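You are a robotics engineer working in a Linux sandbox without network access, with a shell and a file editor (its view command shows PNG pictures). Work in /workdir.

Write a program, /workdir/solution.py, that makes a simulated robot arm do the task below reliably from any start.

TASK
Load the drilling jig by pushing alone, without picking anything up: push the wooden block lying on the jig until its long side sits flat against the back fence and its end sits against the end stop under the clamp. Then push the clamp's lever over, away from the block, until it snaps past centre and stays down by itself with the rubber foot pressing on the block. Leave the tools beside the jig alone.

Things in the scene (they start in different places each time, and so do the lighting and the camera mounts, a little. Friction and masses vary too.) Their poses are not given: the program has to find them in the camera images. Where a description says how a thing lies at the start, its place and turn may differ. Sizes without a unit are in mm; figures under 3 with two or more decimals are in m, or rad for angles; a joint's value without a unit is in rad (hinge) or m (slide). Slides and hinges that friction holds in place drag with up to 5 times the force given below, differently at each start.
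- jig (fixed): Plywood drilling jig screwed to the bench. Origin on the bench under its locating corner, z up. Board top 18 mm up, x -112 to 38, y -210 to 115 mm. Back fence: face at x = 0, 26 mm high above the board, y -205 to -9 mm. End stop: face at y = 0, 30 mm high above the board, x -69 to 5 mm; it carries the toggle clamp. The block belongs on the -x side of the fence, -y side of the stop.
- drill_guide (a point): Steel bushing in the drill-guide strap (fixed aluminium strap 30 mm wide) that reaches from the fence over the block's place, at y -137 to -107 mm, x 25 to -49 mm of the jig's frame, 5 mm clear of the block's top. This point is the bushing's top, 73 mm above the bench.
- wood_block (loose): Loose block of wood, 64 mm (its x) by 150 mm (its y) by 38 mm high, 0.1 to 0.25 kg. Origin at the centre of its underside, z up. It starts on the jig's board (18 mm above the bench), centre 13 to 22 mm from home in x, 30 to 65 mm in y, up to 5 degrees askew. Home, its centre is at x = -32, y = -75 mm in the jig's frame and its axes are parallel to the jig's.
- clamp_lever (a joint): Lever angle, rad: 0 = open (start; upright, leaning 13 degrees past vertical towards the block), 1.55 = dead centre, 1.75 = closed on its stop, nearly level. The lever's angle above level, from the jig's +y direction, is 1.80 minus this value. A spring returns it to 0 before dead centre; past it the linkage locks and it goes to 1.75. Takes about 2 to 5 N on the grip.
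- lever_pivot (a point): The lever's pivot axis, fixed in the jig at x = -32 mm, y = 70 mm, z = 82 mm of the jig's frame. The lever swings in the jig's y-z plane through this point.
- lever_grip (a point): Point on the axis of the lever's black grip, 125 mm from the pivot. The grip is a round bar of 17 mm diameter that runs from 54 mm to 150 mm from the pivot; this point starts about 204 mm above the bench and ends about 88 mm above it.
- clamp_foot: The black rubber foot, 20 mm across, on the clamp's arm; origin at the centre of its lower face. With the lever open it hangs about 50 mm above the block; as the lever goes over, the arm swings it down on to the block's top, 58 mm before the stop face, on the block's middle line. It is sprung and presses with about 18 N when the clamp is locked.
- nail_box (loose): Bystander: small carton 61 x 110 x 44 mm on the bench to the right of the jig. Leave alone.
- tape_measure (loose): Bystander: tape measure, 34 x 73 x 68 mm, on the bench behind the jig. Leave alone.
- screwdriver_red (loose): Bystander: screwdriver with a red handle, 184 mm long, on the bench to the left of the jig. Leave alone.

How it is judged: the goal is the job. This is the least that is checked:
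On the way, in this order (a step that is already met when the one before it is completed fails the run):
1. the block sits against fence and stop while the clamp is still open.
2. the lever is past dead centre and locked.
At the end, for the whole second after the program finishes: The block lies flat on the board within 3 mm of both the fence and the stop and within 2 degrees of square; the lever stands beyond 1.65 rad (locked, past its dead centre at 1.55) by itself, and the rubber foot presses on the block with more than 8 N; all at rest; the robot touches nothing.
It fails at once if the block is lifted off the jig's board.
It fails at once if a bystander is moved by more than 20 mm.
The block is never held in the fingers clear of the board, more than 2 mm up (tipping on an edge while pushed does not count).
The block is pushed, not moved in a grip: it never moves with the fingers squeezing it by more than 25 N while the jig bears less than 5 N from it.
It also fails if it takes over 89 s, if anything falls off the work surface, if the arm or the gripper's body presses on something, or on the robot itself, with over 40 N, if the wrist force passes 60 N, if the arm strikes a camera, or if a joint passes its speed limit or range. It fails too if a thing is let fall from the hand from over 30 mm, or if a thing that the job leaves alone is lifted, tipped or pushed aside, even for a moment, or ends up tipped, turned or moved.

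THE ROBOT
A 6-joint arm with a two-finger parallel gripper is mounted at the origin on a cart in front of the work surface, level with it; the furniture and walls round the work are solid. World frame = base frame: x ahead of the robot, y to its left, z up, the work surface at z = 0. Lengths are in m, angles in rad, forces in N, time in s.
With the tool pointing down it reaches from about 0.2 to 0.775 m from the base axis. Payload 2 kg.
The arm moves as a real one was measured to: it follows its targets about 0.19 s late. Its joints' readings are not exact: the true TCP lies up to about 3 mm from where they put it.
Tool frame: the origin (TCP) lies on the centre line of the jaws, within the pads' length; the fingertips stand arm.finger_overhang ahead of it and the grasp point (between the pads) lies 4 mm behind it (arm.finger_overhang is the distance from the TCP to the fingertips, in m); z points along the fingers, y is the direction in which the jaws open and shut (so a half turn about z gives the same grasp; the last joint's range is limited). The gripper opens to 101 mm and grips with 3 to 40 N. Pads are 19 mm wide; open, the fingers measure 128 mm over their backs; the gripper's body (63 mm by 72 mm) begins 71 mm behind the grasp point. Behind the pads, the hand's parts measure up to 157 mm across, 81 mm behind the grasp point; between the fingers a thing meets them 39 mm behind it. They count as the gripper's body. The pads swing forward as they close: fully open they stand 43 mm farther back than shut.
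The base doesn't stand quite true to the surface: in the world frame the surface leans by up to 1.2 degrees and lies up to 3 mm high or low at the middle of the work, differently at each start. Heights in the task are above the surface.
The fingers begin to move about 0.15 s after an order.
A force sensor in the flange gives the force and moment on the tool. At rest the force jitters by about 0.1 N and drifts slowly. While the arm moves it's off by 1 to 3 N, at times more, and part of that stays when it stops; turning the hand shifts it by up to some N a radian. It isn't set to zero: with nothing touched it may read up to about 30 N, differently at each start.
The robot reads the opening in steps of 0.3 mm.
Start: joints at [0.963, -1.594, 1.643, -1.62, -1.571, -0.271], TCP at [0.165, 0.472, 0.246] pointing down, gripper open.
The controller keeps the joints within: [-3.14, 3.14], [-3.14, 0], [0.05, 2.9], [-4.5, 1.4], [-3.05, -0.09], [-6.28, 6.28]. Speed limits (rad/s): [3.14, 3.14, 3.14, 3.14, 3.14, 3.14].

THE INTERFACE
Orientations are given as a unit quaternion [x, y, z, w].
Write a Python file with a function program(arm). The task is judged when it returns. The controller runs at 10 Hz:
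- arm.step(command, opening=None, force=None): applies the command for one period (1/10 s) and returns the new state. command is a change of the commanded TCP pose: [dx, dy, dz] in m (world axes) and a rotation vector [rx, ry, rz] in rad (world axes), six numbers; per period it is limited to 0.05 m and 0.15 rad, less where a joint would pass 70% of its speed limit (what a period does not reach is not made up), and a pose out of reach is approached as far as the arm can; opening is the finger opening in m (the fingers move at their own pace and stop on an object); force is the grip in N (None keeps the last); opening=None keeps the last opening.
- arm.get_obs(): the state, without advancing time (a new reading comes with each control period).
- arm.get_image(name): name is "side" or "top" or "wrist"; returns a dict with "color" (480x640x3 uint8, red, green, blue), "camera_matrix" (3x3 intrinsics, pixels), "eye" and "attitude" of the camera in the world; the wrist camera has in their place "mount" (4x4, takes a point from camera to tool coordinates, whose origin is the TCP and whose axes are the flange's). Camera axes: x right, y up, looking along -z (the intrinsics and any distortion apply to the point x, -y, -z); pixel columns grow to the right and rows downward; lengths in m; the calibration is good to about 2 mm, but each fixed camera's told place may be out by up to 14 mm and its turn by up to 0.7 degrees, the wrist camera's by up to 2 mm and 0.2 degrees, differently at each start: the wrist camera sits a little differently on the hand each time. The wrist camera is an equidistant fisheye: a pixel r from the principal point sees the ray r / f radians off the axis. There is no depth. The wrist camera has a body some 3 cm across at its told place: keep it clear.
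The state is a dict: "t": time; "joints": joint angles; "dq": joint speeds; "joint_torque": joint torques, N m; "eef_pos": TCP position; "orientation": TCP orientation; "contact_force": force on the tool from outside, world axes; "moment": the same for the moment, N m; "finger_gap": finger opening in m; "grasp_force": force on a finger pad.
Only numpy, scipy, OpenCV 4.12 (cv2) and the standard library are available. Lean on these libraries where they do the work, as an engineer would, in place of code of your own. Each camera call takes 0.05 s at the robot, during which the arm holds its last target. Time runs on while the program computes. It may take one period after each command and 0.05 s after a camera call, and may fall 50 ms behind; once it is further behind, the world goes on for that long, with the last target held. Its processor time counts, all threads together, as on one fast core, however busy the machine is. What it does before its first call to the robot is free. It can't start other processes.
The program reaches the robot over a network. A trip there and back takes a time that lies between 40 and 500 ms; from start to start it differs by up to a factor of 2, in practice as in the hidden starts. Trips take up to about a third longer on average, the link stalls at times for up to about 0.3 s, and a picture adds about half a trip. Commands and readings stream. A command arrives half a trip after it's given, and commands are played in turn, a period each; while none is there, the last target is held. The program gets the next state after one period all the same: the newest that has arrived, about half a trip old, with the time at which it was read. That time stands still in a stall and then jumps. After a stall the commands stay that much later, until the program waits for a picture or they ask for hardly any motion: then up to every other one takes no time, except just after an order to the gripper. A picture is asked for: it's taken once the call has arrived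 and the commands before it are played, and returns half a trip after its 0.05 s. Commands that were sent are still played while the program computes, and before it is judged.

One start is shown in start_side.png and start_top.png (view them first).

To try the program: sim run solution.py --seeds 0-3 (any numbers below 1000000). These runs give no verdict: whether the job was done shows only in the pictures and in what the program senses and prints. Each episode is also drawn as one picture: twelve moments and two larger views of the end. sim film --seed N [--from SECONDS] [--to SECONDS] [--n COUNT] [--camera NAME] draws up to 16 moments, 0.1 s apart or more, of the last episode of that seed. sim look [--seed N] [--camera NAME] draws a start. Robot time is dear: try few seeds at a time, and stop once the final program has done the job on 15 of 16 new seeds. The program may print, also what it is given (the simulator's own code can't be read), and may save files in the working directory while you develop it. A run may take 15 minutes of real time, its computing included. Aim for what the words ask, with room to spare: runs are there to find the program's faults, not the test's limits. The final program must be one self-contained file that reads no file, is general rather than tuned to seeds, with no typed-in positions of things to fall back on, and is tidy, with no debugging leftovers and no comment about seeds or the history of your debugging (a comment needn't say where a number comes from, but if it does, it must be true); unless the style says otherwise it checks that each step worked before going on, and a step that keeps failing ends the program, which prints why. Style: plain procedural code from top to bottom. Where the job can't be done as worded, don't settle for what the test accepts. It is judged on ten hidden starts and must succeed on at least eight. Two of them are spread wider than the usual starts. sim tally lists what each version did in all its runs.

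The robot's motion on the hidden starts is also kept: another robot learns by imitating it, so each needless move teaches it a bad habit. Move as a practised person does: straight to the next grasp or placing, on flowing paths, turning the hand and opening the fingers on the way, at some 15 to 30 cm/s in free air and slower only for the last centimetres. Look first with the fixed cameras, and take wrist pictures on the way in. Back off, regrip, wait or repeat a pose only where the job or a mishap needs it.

View /workdir/start_side.png

View /workdir/start_top.png

```bash
cd /workdir; ls -la; sim --help; sim run --help; sim look --help; sim film --help; nproc; python3 -V
```

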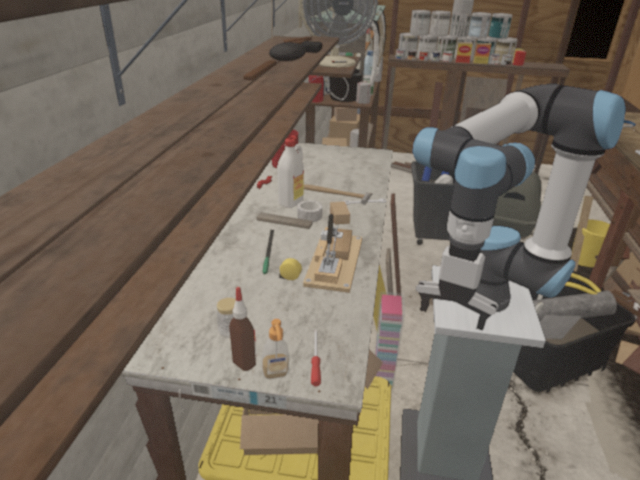

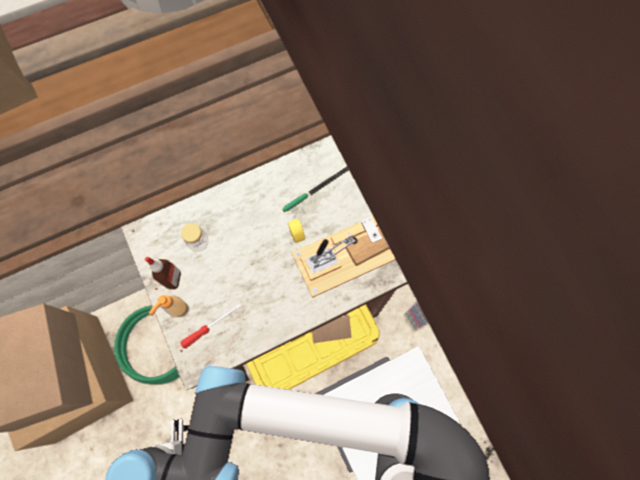

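```text
total 844
drwxr-xr-x  3 agent agent   4096 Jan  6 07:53 .
drwxr-xr-x 23 root  root    4096 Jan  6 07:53 ..
drwxr-xr-x  2 agent agent   4096 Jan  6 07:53 pics
-rw-r--r--  1 agent agent 435731 Jan  1  1970 start_side.png
-rw-r--r--  1 agent agent 411970 Jan  1  1970 start_top.png
usage: sim [-h] {run,look,film,tally} ...

positional arguments:
  {run,look,film,tally}

options:
  -h, --help            show this help message and exit
usage: sim run [-h] [--seeds SEEDS] [--film] program

positional arguments:
  program

options:
  -h, --help     show this help message and exit
  --seeds SEEDS
  --film
usage: sim look [-h] [--seed SEED] [--camera CAMERA]

options:
  -h, --help       show this help message and exit
  --seed SEED
  --camera CAMERA
usage: sim film [-h] [--seed SEED] [--from START] [--to STOP] [--n N]
                [--camera CAMERA]

options:
  -h, --help       show this help message and exit
  --seed SEED
  --from START
  --to STOP
  --n N
  --camera CAMERA
4
Python 3.13.15
```

```bash
cd /workdir; for s in 1 2 3; do sim look --seed $s; done; sim look --seed 1 --camera wrist; ls pics; sim tally
```

```text
picture: /workdir/pics/look_1.png
picture: /workdir/pics/look_2.png
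picture: /workdir/pics/look_3.png
picture: /workdir/pics/look_4.png
look_1.png
look_2.png
look_3.png
look_4.png
no runs yet
```

View /workdir/pics/look_1.png

View /workdir/pics/look_2.png

View /workdir/pics/look_4.png

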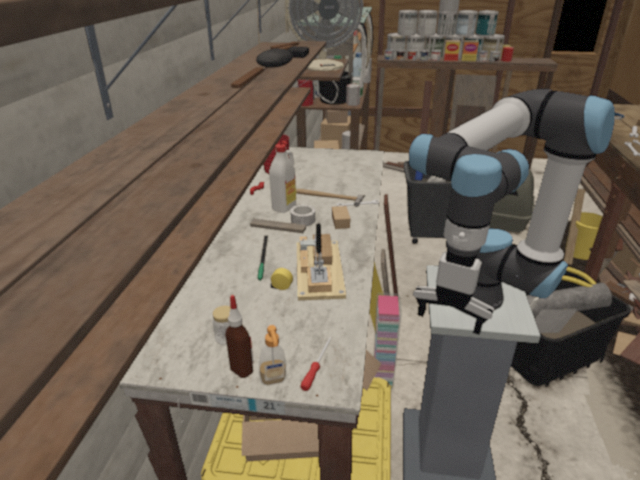

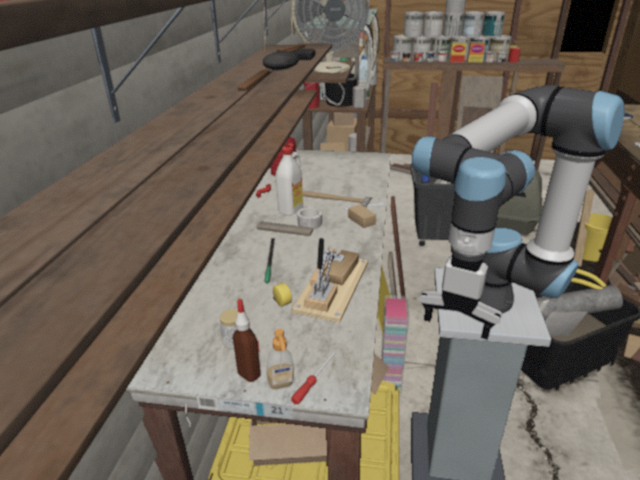

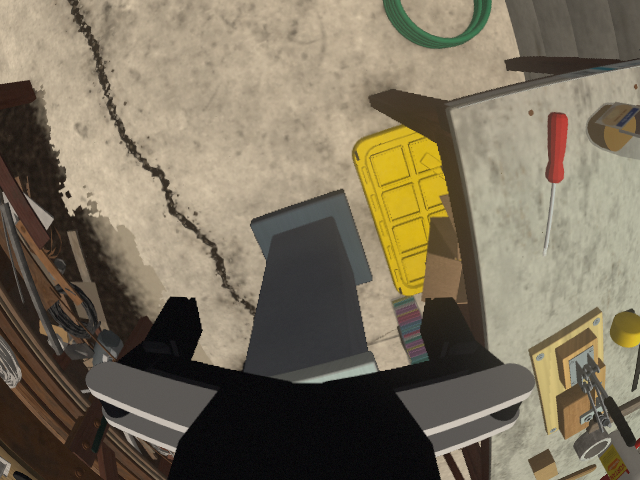

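```bash
cd /workdir; mkdir -p data; cat > probe0.py <<'E'
import numpy as np, pickle, time, os
def program(arm):
    o=arm.get_obs()
    d={'obs':o}
    for n in ('top','side','wrist'):
        d[n]=arm.get_image(n)
    d['fo']=arm.finger_overhang
    k=len([f for f in os.listdir('/workdir/data') if f.startswith('s0_')])
    tag='%.4f'%d['top']['eye'][0]
    pickle.dump(d,open('/workdir/data/s0_%s.pkl'%tag,'wb'))
    np.set_printoptions(precision=4,suppress=True)
    print(tag,o,arm.finger_overhang,[a for a in dir(arm) if a[0]!='_'])
    for n in ('top','side','wrist'):
        print(n,{k:v for k,v in d[n].items() if k!='color'})
    print(arm.get_obs()['t'])
E
sim run probe0.py --seeds 0-7; ls data
```

```text
seed 0: ran (2.11 s)
  peaks (forces smoothed over 0.04 s; joint_speed as a share of its limit): {'wrist_N': 0.02, 'joint_speed': 0.0}
  printed:
    0.1583 {'t': 0.0, 'joints': array([ 0.9627, -1.5939,  1.6434, -1.6203, -1.5708, -0.2713]), 'dq': array([ 0.0003, -0.0001, -0.0006, -0.0001, -0.0007, -0.0001]), 'joint_torque': array([  0.0217, -21.6798, -22.4911,  -2.4283,  -0.0205,   0.0151]), 'eef_pos': array([0.1652, 0.4719, 0.246 ]), 'orientation': array([ 0.8156,  0.5786, -0.    ,  0.    ]), 'contact_force': array([  5.3283,   9.7106, -16.2315]), 'moment': array([ 0.2401, -0.3093, -0.1055]), 'grasp_force': 0.0, 'finger_gap': 0.100764} 0.011 ['MotionError', 'finger_overhang', 'get_image', 'get_obs', 'step']
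    top {'camera_matrix': array([[501.3756,   0.    , 322.9833],
           [  0.    , 501.3756, 239.3185],
           [  0.    ,   0.    ,   1.    ]]), 'eye': array([0.1583, 0.1678, 1.4512]), 'attitude': array([-0.0802,  0.1293,  0.8509, -0.5027])}
    side {'camera_matrix': array([[481.8645,   0.    , 320.0059],
           [  0.    , 481.8645, 241.0014],
           [  0.    ,   0.    ,   1.    ]]), 'eye': array([0.29  , 1.2364, 0.9077]), 'attitude': array([-0.0426,  0.4917,  0.8671, -0.0669])}
    wrist {'camera_matrix': array([[371.6483,   0.    , 318.847 ],
           [  0.    , 371.6483, 237.1629],
           [  0.    ,   0.    ,   1.    ]]), 'mount': array([[ 0.0001,  0.9026,  0.4305,  0.0995],
           [ 1.    ,  0.0002, -0.0006,  0.0037],
           [-0.0006,  0.4305, -0.9026, -0.1622],
           [ 0.    ,  0.    ,  0.    ,  1.    ]])}
    0.7333
seed 1: ran (2.5 s)
  peaks (forces smoothed over 0.04 s; joint_speed as a share of its limit): {'wrist_N': 0.03, 'joint_speed': 0.0}
  printed:
    0.1715 {'t': 0.0, 'joints': array([ 0.9627, -1.5939,  1.6434, -1.6203, -1.5708, -0.2713]), 'dq': array([-0.0003,  0.    , -0.0004,  0.    ,  0.001 ,  0.0006]), 'joint_torque': array([ -0.4172, -20.9181, -22.5213,  -2.4555,   0.0101,   0.0352]), 'eef_pos': array([0.1652, 0.4719, 0.246 ]), 'orientation': array([0.8156, 0.5786, 0.    , 0.    ]), 'contact_force': array([ 1.2995, -9.6356, -4.1957]), 'moment': array([-0.0989,  0.0389, -0.1093]), 'grasp_force': 0.0, 'finger_gap': 0.100764} 0.011 ['MotionError', 'finger_overhang', 'get_image', 'get_obs', 'step']
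    top {'camera_matrix': array([[501.3756,   0.    , 322.9833],
           [  0.    , 501.3756, 239.3185],
           [  0.    ,   0.    ,   1.    ]]), 'eye': array([0.1715, 0.1778, 1.4407]), 'attitude': array([-0.0664,  0.1218,  0.8714, -0.4706])}
    side {'camera_matrix': array([[481.8645,   0.    , 320.0059],
           [  0.    , 481.8645, 241.0014],
           [  0.    ,   0.    ,   1.    ]]), 'eye': array([0.3227, 1.2515, 0.9166]), 'attitude': array([-0.0291,  0.4925,  0.8674, -0.0646])}
    wrist {'camera_matrix': array([[371.6483,   0.    , 318.847 ],
           [  0.    , 371.6483, 237.1629],
           [  0.    ,   0.    ,   1.    ]]), 'mount': array([[ 0.0001,  0.9026,  0.4305,  0.0995],
           [ 1.    ,  0.0002, -0.0006,  0.0037],
           [-0.0006,  0.4305, -0.9026, -0.1622],
           [ 0.    ,  0.    ,  0.    ,  1.    ]])}
    1.0833
seed 2: ran (2.26 s)
  peaks (forces smoothed over 0.04 s; joint_speed as a share of its limit): {'wrist_N': 0.02, 'joint_speed': 0.0}
  printed:
    0.1358 {'t': 0.0, 'joints': array([ 0.9627, -1.5939,  1.6434, -1.6203, -1.5708, -0.2713]), 'dq': array([-0.0003, -0.0005,  0.0005,  0.0005,  0.0006, -0.0001]), 'joint_torque': array([  0.1278, -21.9494, -22.4799,  -2.4213,  -0.0146,  -0.0272]), 'eef_pos': array([0.1652, 0.4719, 0.246 ]), 'orientation': array([0.8156, 0.5786, 0.    , 0.    ]), 'contact_force': array([ -0.4031,  -3.3609, -14.0301]), 'moment': array([ 0.1178,  0.1924, -0.0485]), 'grasp_force': 0.0, 'finger_gap': 0.100764} 0.011 ['MotionError', 'finger_overhang', 'get_image', 'get_obs', 'step']
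    top {'camera_matrix': array([[501.3756,   0.    , 322.9833],
           [  0.    , 501.3756, 239.3185],
           [  0.    ,   0.    ,   1.    ]]), 'eye': array([0.1358, 0.1444, 1.4738]), 'attitude': array([-0.0865,  0.1235,  0.8583, -0.4906])}
    side {'camera_matrix': array([[481.8645,   0.    , 320.0059],
           [  0.    , 481.8645, 241.0014],
           [  0.    ,   0.    ,   1.    ]]), 'eye': array([0.3116, 1.2377, 0.9278]), 'attitude': array([-0.0522,  0.4841,  0.8713, -0.0608])}
    wrist {'camera_matrix': array([[371.6483,   0.    , 318.847 ],
           [  0.    , 371.6483, 237.1629],
           [  0.    ,   0.    ,   1.    ]]), 'mount': array([[ 0.0001,  0.9026,  0.4305,  0.0995],
           [ 1.    ,  0.0002, -0.0006,  0.0037],
           [-0.0006,  0.4305, -0.9026, -0.1622],
           [ 0.    ,  0.    ,  0.    ,  1.    ]])}
    0.875
seed 3: ran (2.0 s)
  peaks (forces smoothed over 0.04 s; joint_speed as a share of its limit): {'wrist_N': 0.03, 'joint_speed': 0.0}
  printed:
    0.1262 {'t': 0.0, 'joints': array([ 0.9627, -1.5939,  1.6434, -1.6203, -1.5708, -0.2713]), 'dq': array([-0.0001,  0.0005,  0.0002,  0.0001, -0.0004, -0.0006]), 'joint_torque': array([  0.5274, -22.1159, -22.4792,  -2.3745,   0.0343,  -0.0054]), 'eef_pos': array([0.1652, 0.4719, 0.246 ]), 'orientation': array([ 0.8156,  0.5786,  0.    , -0.    ]), 'contact_force': array([4.6984, 0.2404, 0.9452]), 'moment': array([ 0.0045, -0.0632, -0.0282]), 'grasp_force': 0.0, 'finger_gap': 0.100764} 0.011 ['MotionError', 'finger_overhang', 'get_image', 'get_obs', 'step']
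    top {'camera_matrix': array([[501.3756,   0.    , 322.9833],
           [  0.    , 501.3756, 239.3185],
           [  0.    ,   0.    ,   1.    ]]), 'eye': array([0.1262, 0.1565, 1.4577]), 'attitude': array([-0.0824,  0.1318,  0.8533, -0.4978])}
    side {'camera_matrix': array([[481.8645,   0.    , 320.0059],
           [  0.    , 481.8645, 241.0014],
           [  0.    ,   0.    ,   1.    ]]), 'eye': array([0.2711, 1.2463, 0.9099]), 'attitude': array([-0.0454,  0.4922,  0.8654, -0.0825])}
    wrist {'camera_matrix': array([[371.6483,   0.    , 318.847 ],
           [  0.    , 371.6483, 237.1629],
           [  0.    ,   0.    ,   1.    ]]), 'mount': array([[ 0.0001,  0.9026,  0.4305,  0.0995],
           [ 1.    ,  0.0002, -0.0006,  0.0037],
           [-0.0006,  0.4305, -0.9026, -0.1622],
           [ 0.    ,  0.    ,  0.    ,  1.    ]])}
    0.6417
seed 4: ran (2.34 s)
  peaks (forces smoothed over 0.04 s; joint_speed as a share of its limit): {'wrist_N': 0.03, 'joint_speed': 0.0}
  printed:
    0.1680 {'t': 0.0, 'joints': array([ 0.9627, -1.5939,  1.6434, -1.6203, -1.5708, -0.2713]), 'dq': array([-0.0001,  0.0002, -0.0002,  0.0002, -0.0005,  0.0002]), 'joint_torque': array([ -0.304 , -21.0135, -22.5493,  -2.4455,  -0.0525,  -0.0206]), 'eef_pos': array([0.1652, 0.4719, 0.246 ]), 'orientation': array([0.8156, 0.5786, 0.    , 0.    ]), 'contact_force': array([-11.9874,  -1.2385,  -3.4904]), 'moment': array([ 0.0017,  0.3749, -0.1279]), 'grasp_force': 0.0, 'finger_gap': 0.100764} 0.011 ['MotionError', 'finger_overhang', 'get_image', 'get_obs', 'step']
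    top {'camera_matrix': array([[501.3756,   0.    , 322.9833],
           [  0.    , 501.3756, 239.3185],
           [  0.    ,   0.    ,   1.    ]]), 'eye': array([0.168 , 0.1793, 1.4347]), 'attitude': array([-0.0747,  0.1336,  0.8619, -0.4835])}
    side {'camera_matrix': array([[481.8645,   0.    , 320.0059],
           [  0.    , 481.8645, 241.0014],
           [  0.    ,   0.    ,   1.    ]]), 'eye': array([0.3079, 1.2523, 0.9171]), 'attitude': array([-0.0299,  0.4973,  0.8622, -0.0919])}
    wrist {'camera_matrix': array([[371.6483,   0.    , 318.847 ],
           [  0.    , 371.6483, 237.1629],
           [  0.    ,   0.    ,   1.    ]]), 'mount': array([[ 0.0001,  0.9026,  0.4305,  0.0995],
           [ 1.    ,  0.0002, -0.0006,  0.0037],
           [-0.0006,  0.4305, -0.9026, -0.1622],
           [ 0.    ,  0.    ,  0.    ,  1.    ]])}
    0.9333
seed 5: ran (2.48 s)
  peaks (forces smoothed over 0.04 s; joint_speed as a share of its limit): {'wrist_N': 0.03, 'joint_speed': 0.0}
  printed:
    0.1276 {'t': 0.0, 'joints': array([ 0.9627, -1.5939,  1.6434, -1.6203, -1.5708, -0.2713]), 'dq': array([ 0.0004,  0.0011, -0.0006, -0.0008,  0.0003, -0.0003]), 'joint_torque': array([  0.0237, -22.0682, -22.5237,  -2.3878,  -0.0672,   0.0176]), 'eef_pos': array([0.1652, 0.4719, 0.246 ]), 'orientation': array([ 0.8156,  0.5786,  0.    , -0.    ]), 'contact_force': array([  2.0015, -11.3414,  -2.2974]), 'moment': array([-0.6804, -0.2154,  0.4634]), 'grasp_force': 0.0, 'finger_gap': 0.100764} 0.011 ['MotionError', 'finger_overhang', 'get_image', 'get_obs', 'step']
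    top {'camera_matrix': array([[501.3756,   0.    , 322.9833],
           [  0.    , 501.3756, 239.3185],
           [  0.    ,   0.    ,   1.    ]]), 'eye': array([0.1276, 0.1472, 1.4647]), 'attitude': array([-0.0864,  0.1293,  0.8547, -0.4953])}
    side {'camera_matrix': array([[481.8645,   0.    , 320.0059],
           [  0.    , 481.8645, 241.0014],
           [  0.    ,   0.    ,   1.    ]]), 'eye': array([0.3154, 1.2247, 0.9252]), 'attitude': array([-0.0431,  0.4803,  0.8743, -0.0558])}
    wrist {'camera_matrix': array([[371.6483,   0.    , 318.847 ],
           [  0.    , 371.6483, 237.1629],
           [  0.    ,   0.    ,   1.    ]]), 'mount': array([[ 0.0001,  0.9026,  0.4305,  0.0995],
           [ 1.    ,  0.0002, -0.0006,  0.0037],
           [-0.0006,  0.4305, -0.9026, -0.1622],
           [ 0.    ,  0.    ,  0.    ,  1.    ]])}
    1.0667
seed 6: ran (2.08 s)
  peaks (forces smoothed over 0.04 s; joint_speed as a share of its limit): {'wrist_N': 0.02, 'joint_speed': 0.0}
  printed:
    0.1524 {'t': 0.0, 'joints': array([ 0.9627, -1.5939,  1.6434, -1.6203, -1.5708, -0.2713]), 'dq': array([-0.0005,  0.0005,  0.    , -0.0002, -0.0011,  0.0002]), 'joint_torque': array([ -0.3765, -21.1983, -22.531 ,  -2.403 ,   0.0069,   0.0169]), 'eef_pos': array([0.1652, 0.4719, 0.246 ]), 'orientation': array([0.8156, 0.5786, 0.    , 0.    ]), 'contact_force': array([-4.8499, 13.0908,  1.4134]), 'moment': array([0.3448, 0.1105, 0.1108]), 'grasp_force': 0.0, 'finger_gap': 0.100764} 0.011 ['MotionError', 'finger_overhang', 'get_image', 'get_obs', 'step']
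    top {'camera_matrix': array([[501.3756,   0.    , 322.9833],
           [  0.    , 501.3756, 239.3185],
           [  0.    ,   0.    ,   1.    ]]), 'eye': array([0.1524, 0.1513, 1.4733]), 'attitude': array([-0.0699,  0.1259,  0.8395, -0.524 ])}
    side {'camera_matrix': array([[481.8645,   0.    , 320.0059],
           [  0.    , 481.8645, 241.0014],
           [  0.    ,   0.    ,   1.    ]]), 'eye': array([0.3023, 1.2448, 0.9323]), 'attitude': array([-0.037 ,  0.4844,  0.8709, -0.0742])}
    wrist {'camera_matrix': array([[371.6483,   0.    , 318.847 ],
           [  0.    , 371.6483, 237.1629],
           [  0.    ,   0.    ,   1.    ]]), 'mount': array([[ 0.0001,  0.9026,  0.4305,  0.0995],
           [ 1.    ,  0.0002, -0.0006,  0.0037],
           [-0.0006,  0.4305, -0.9026, -0.1622],
           [ 0.    ,  0.    ,  0.    ,  1.    ]])}
    0.7083
seed 7: ran (2.21 s)
  peaks (forces smoothed over 0.04 s; joint_speed as a share of its limit): {'wrist_N': 0.03, 'joint_speed': 0.0}
  printed:
    0.1329 {'t': 0.0, 'joints': array([ 0.9627, -1.5939,  1.6434, -1.6203, -1.5708, -0.2713]), 'dq': array([ 0.    ,  0.0002,  0.0005, -0.0005,  0.0007, -0.0005]), 'joint_torque': array([  0.2789, -22.16  , -22.4978,  -2.3257,  -0.0374,  -0.0524]), 'eef_pos': array([0.1652, 0.4719, 0.246 ]), 'orientation': array([ 0.8156,  0.5786,  0.    , -0.    ]), 'contact_force': array([ 2.7844, -9.1623,  0.9515]), 'moment': array([-0.1922, -0.0615,  0.0037]), 'grasp_force': 0.0, 'finger_gap': 0.100764} 0.011 ['MotionError', 'finger_overhang', 'get_image', 'get_obs', 'step']
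    top {'camera_matrix': array([[501.3756,   0.    , 322.9833],
           [  0.    , 501.3756, 239.3185],
           [  0.    ,   0.    ,   1.    ]]), 'eye': array([0.1329, 0.159 , 1.4342]), 'attitude': array([-0.0845,  0.134 ,  0.8792, -0.4494])}
    side {'camera_matrix': array([[481.8645,   0.    , 320.0059],
           [  0.    , 481.8645, 241.0014],
           [  0.    ,   0.    ,   1.    ]]), 'eye': array([0.2807, 1.2169, 0.9089]), 'attitude': array([-0.0425,  0.4906,  0.8664, -0.0826])}
    wrist {'camera_matrix': array([[371.6483,   0.    , 318.847 ],
           [  0.    , 371.6483, 237.1629],
           [  0.    ,   0.    ,   1.    ]]), 'mount': array([[ 0.0001,  0.9026,  0.4305,  0.0995],
           [ 1.    ,  0.0002, -0.0006,  0.0037],
           [-0.0006,  0.4305, -0.9026, -0.1622],
           [ 0.    ,  0.    ,  0.    ,  1.    ]])}
    0.8167
8 run
s0_0.1262.pkl
s0_0.1276.pkl
s0_0.1329.pkl
s0_0.1358.pkl
s0_0.1524.pkl
s0_0.1583.pkl
s0_0.1680.pkl
s0_0.1715.pkl
```

```bash
cd /workdir; cat > v.py <<'E'
import pickle,glob,cv2,numpy as np
from scipy.spatial.transform import Rotation as Rot
tags=['0.1583','0.1715','0.1358','0.1262','0.1680','0.1276','0.1524','0.1329']
def load(i): return pickle.load(open('data/s0_%s.pkl'%tags[i],'rb'))
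def proj(im,P):
    R=Rot.from_quat(im['attitude']).as_matrix(); c=(P-im['eye'])@R*[1,-1,-1]
    K=im['camera_matrix']; return c[...,:2]/c[...,2:]*K[0,0]+K[:2,2]
def ortho(im,z,x0=.25,x1=.85,y0=-.3,y1=.45,r=.0015):
    X,Y=np.meshgrid(np.arange(x1,x0,-r),np.arange(y1,y0,-r),indexing='ij')
    uv=proj(im,np.stack([X,Y,X*0+z],-1)).astype('f4')
    return cv2.remap(im['color'],uv[...,0],uv[...,1],cv2.INTER_CUBIC)
if __name__=='__main__':
  for n in('top','side'):
    o=[ortho(load(i)[n],.018) for i in range(8)]
    cv2.imwrite('pics/o_%s.png'%n,np.vstack([np.hstack(o[:4]),np.hstack(o[4:])])[...,::-1])
E
python3 v.py
```

View /workdir/pics/o_top.png

View /workdir/pics/o_side.png

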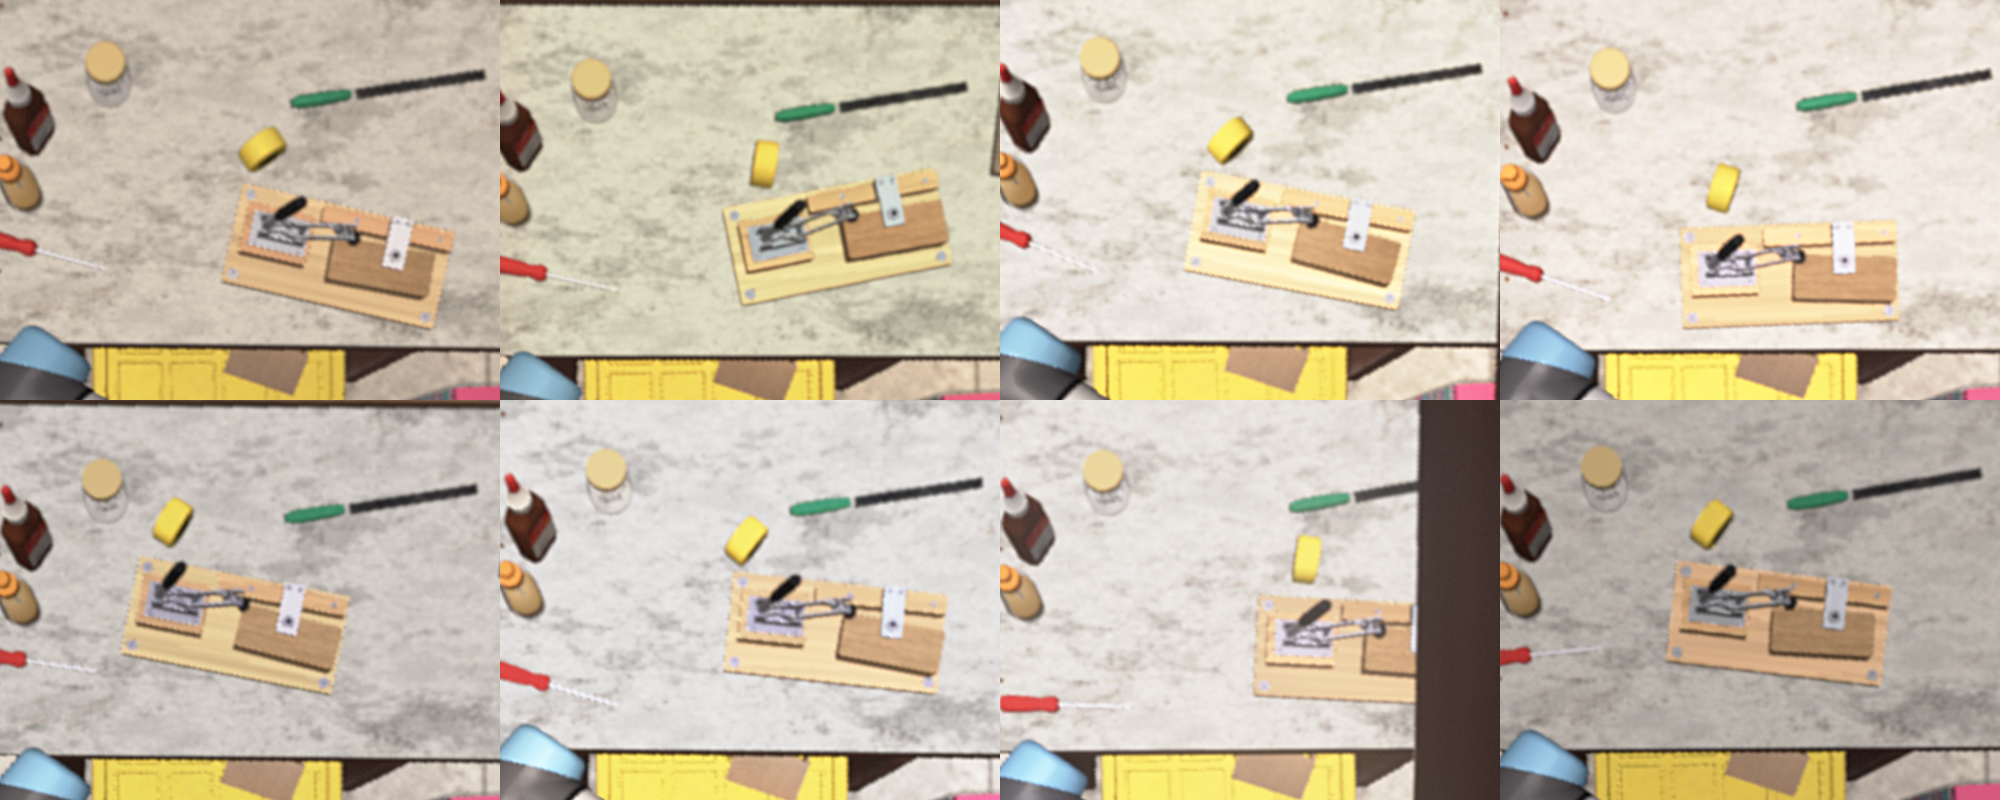

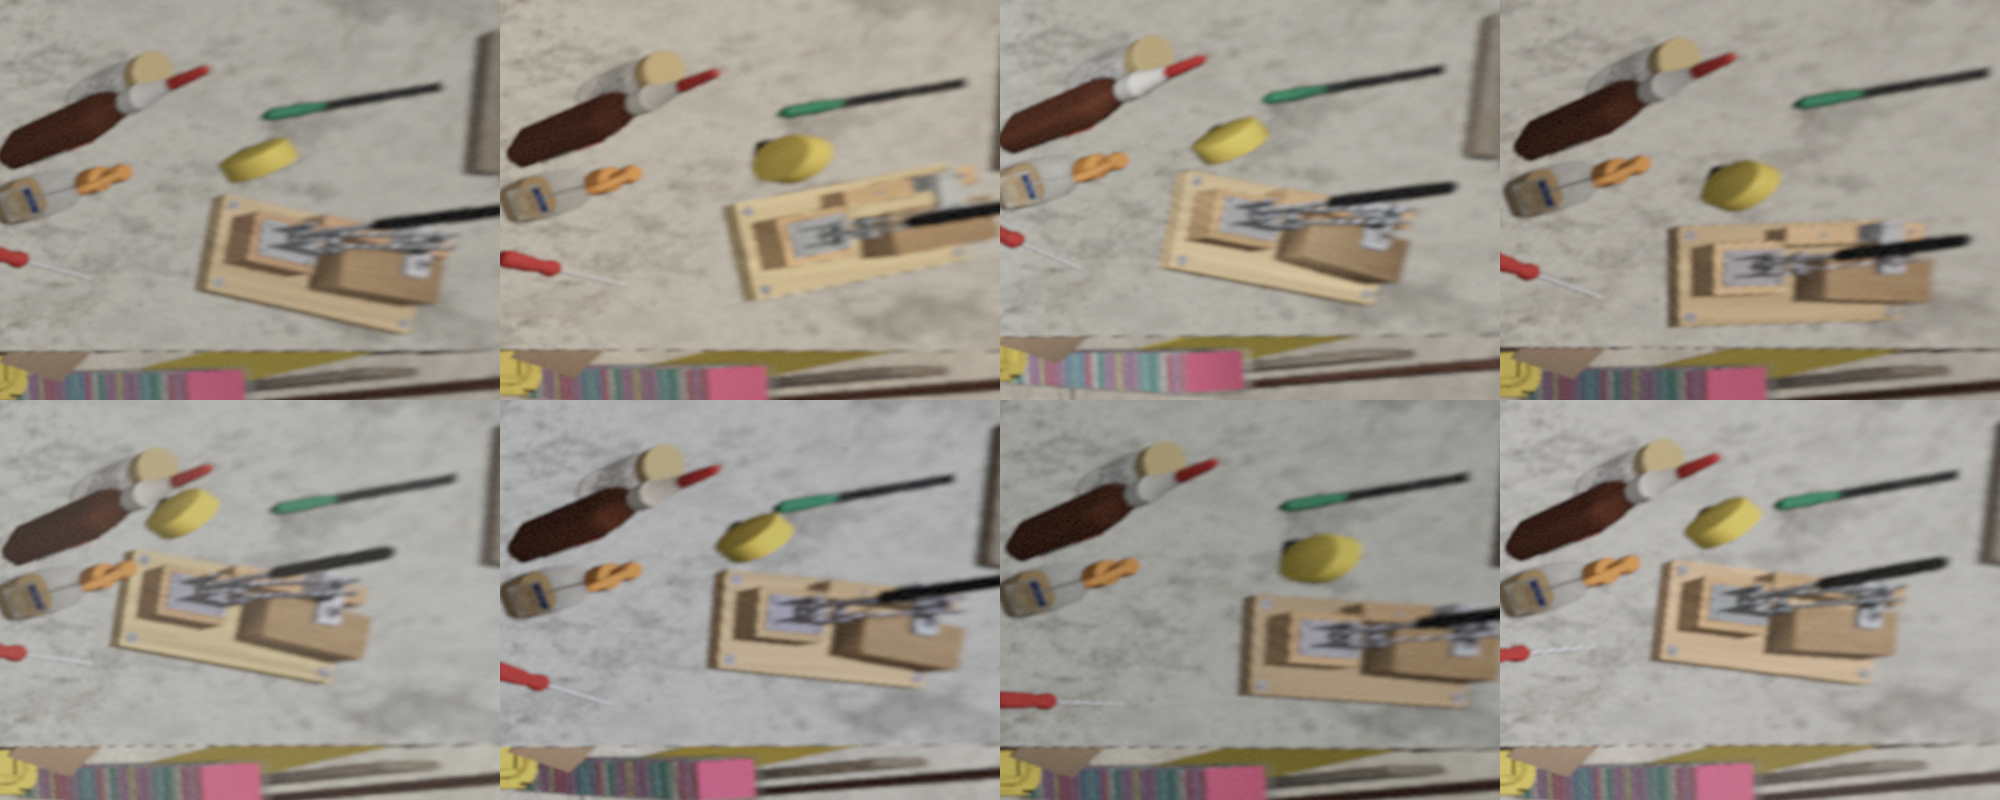

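```bash
cd /workdir; cat > v2.py <<'E'
from v import *
d=load(0)
cv2.imwrite('pics/a.png',cv2.resize(np.hstack([d['top']['color'],d['side']['color']]),None,fx=1.5,fy=1.5,interpolation=cv2.INTER_CUBIC)[...,::-1])
o=[ortho(load(i)['top' if i!=6 else 'side'],.018,.25,.85,-.65,.25,.002) for i in range(8)]
cv2.imwrite('pics/b.png',np.vstack([np.hstack(o[:4]),np.hstack(o[4:])])[...,::-1])
E
python3 v2.py
```

View /workdir/pics/a.png

View /workdir/pics/b.png

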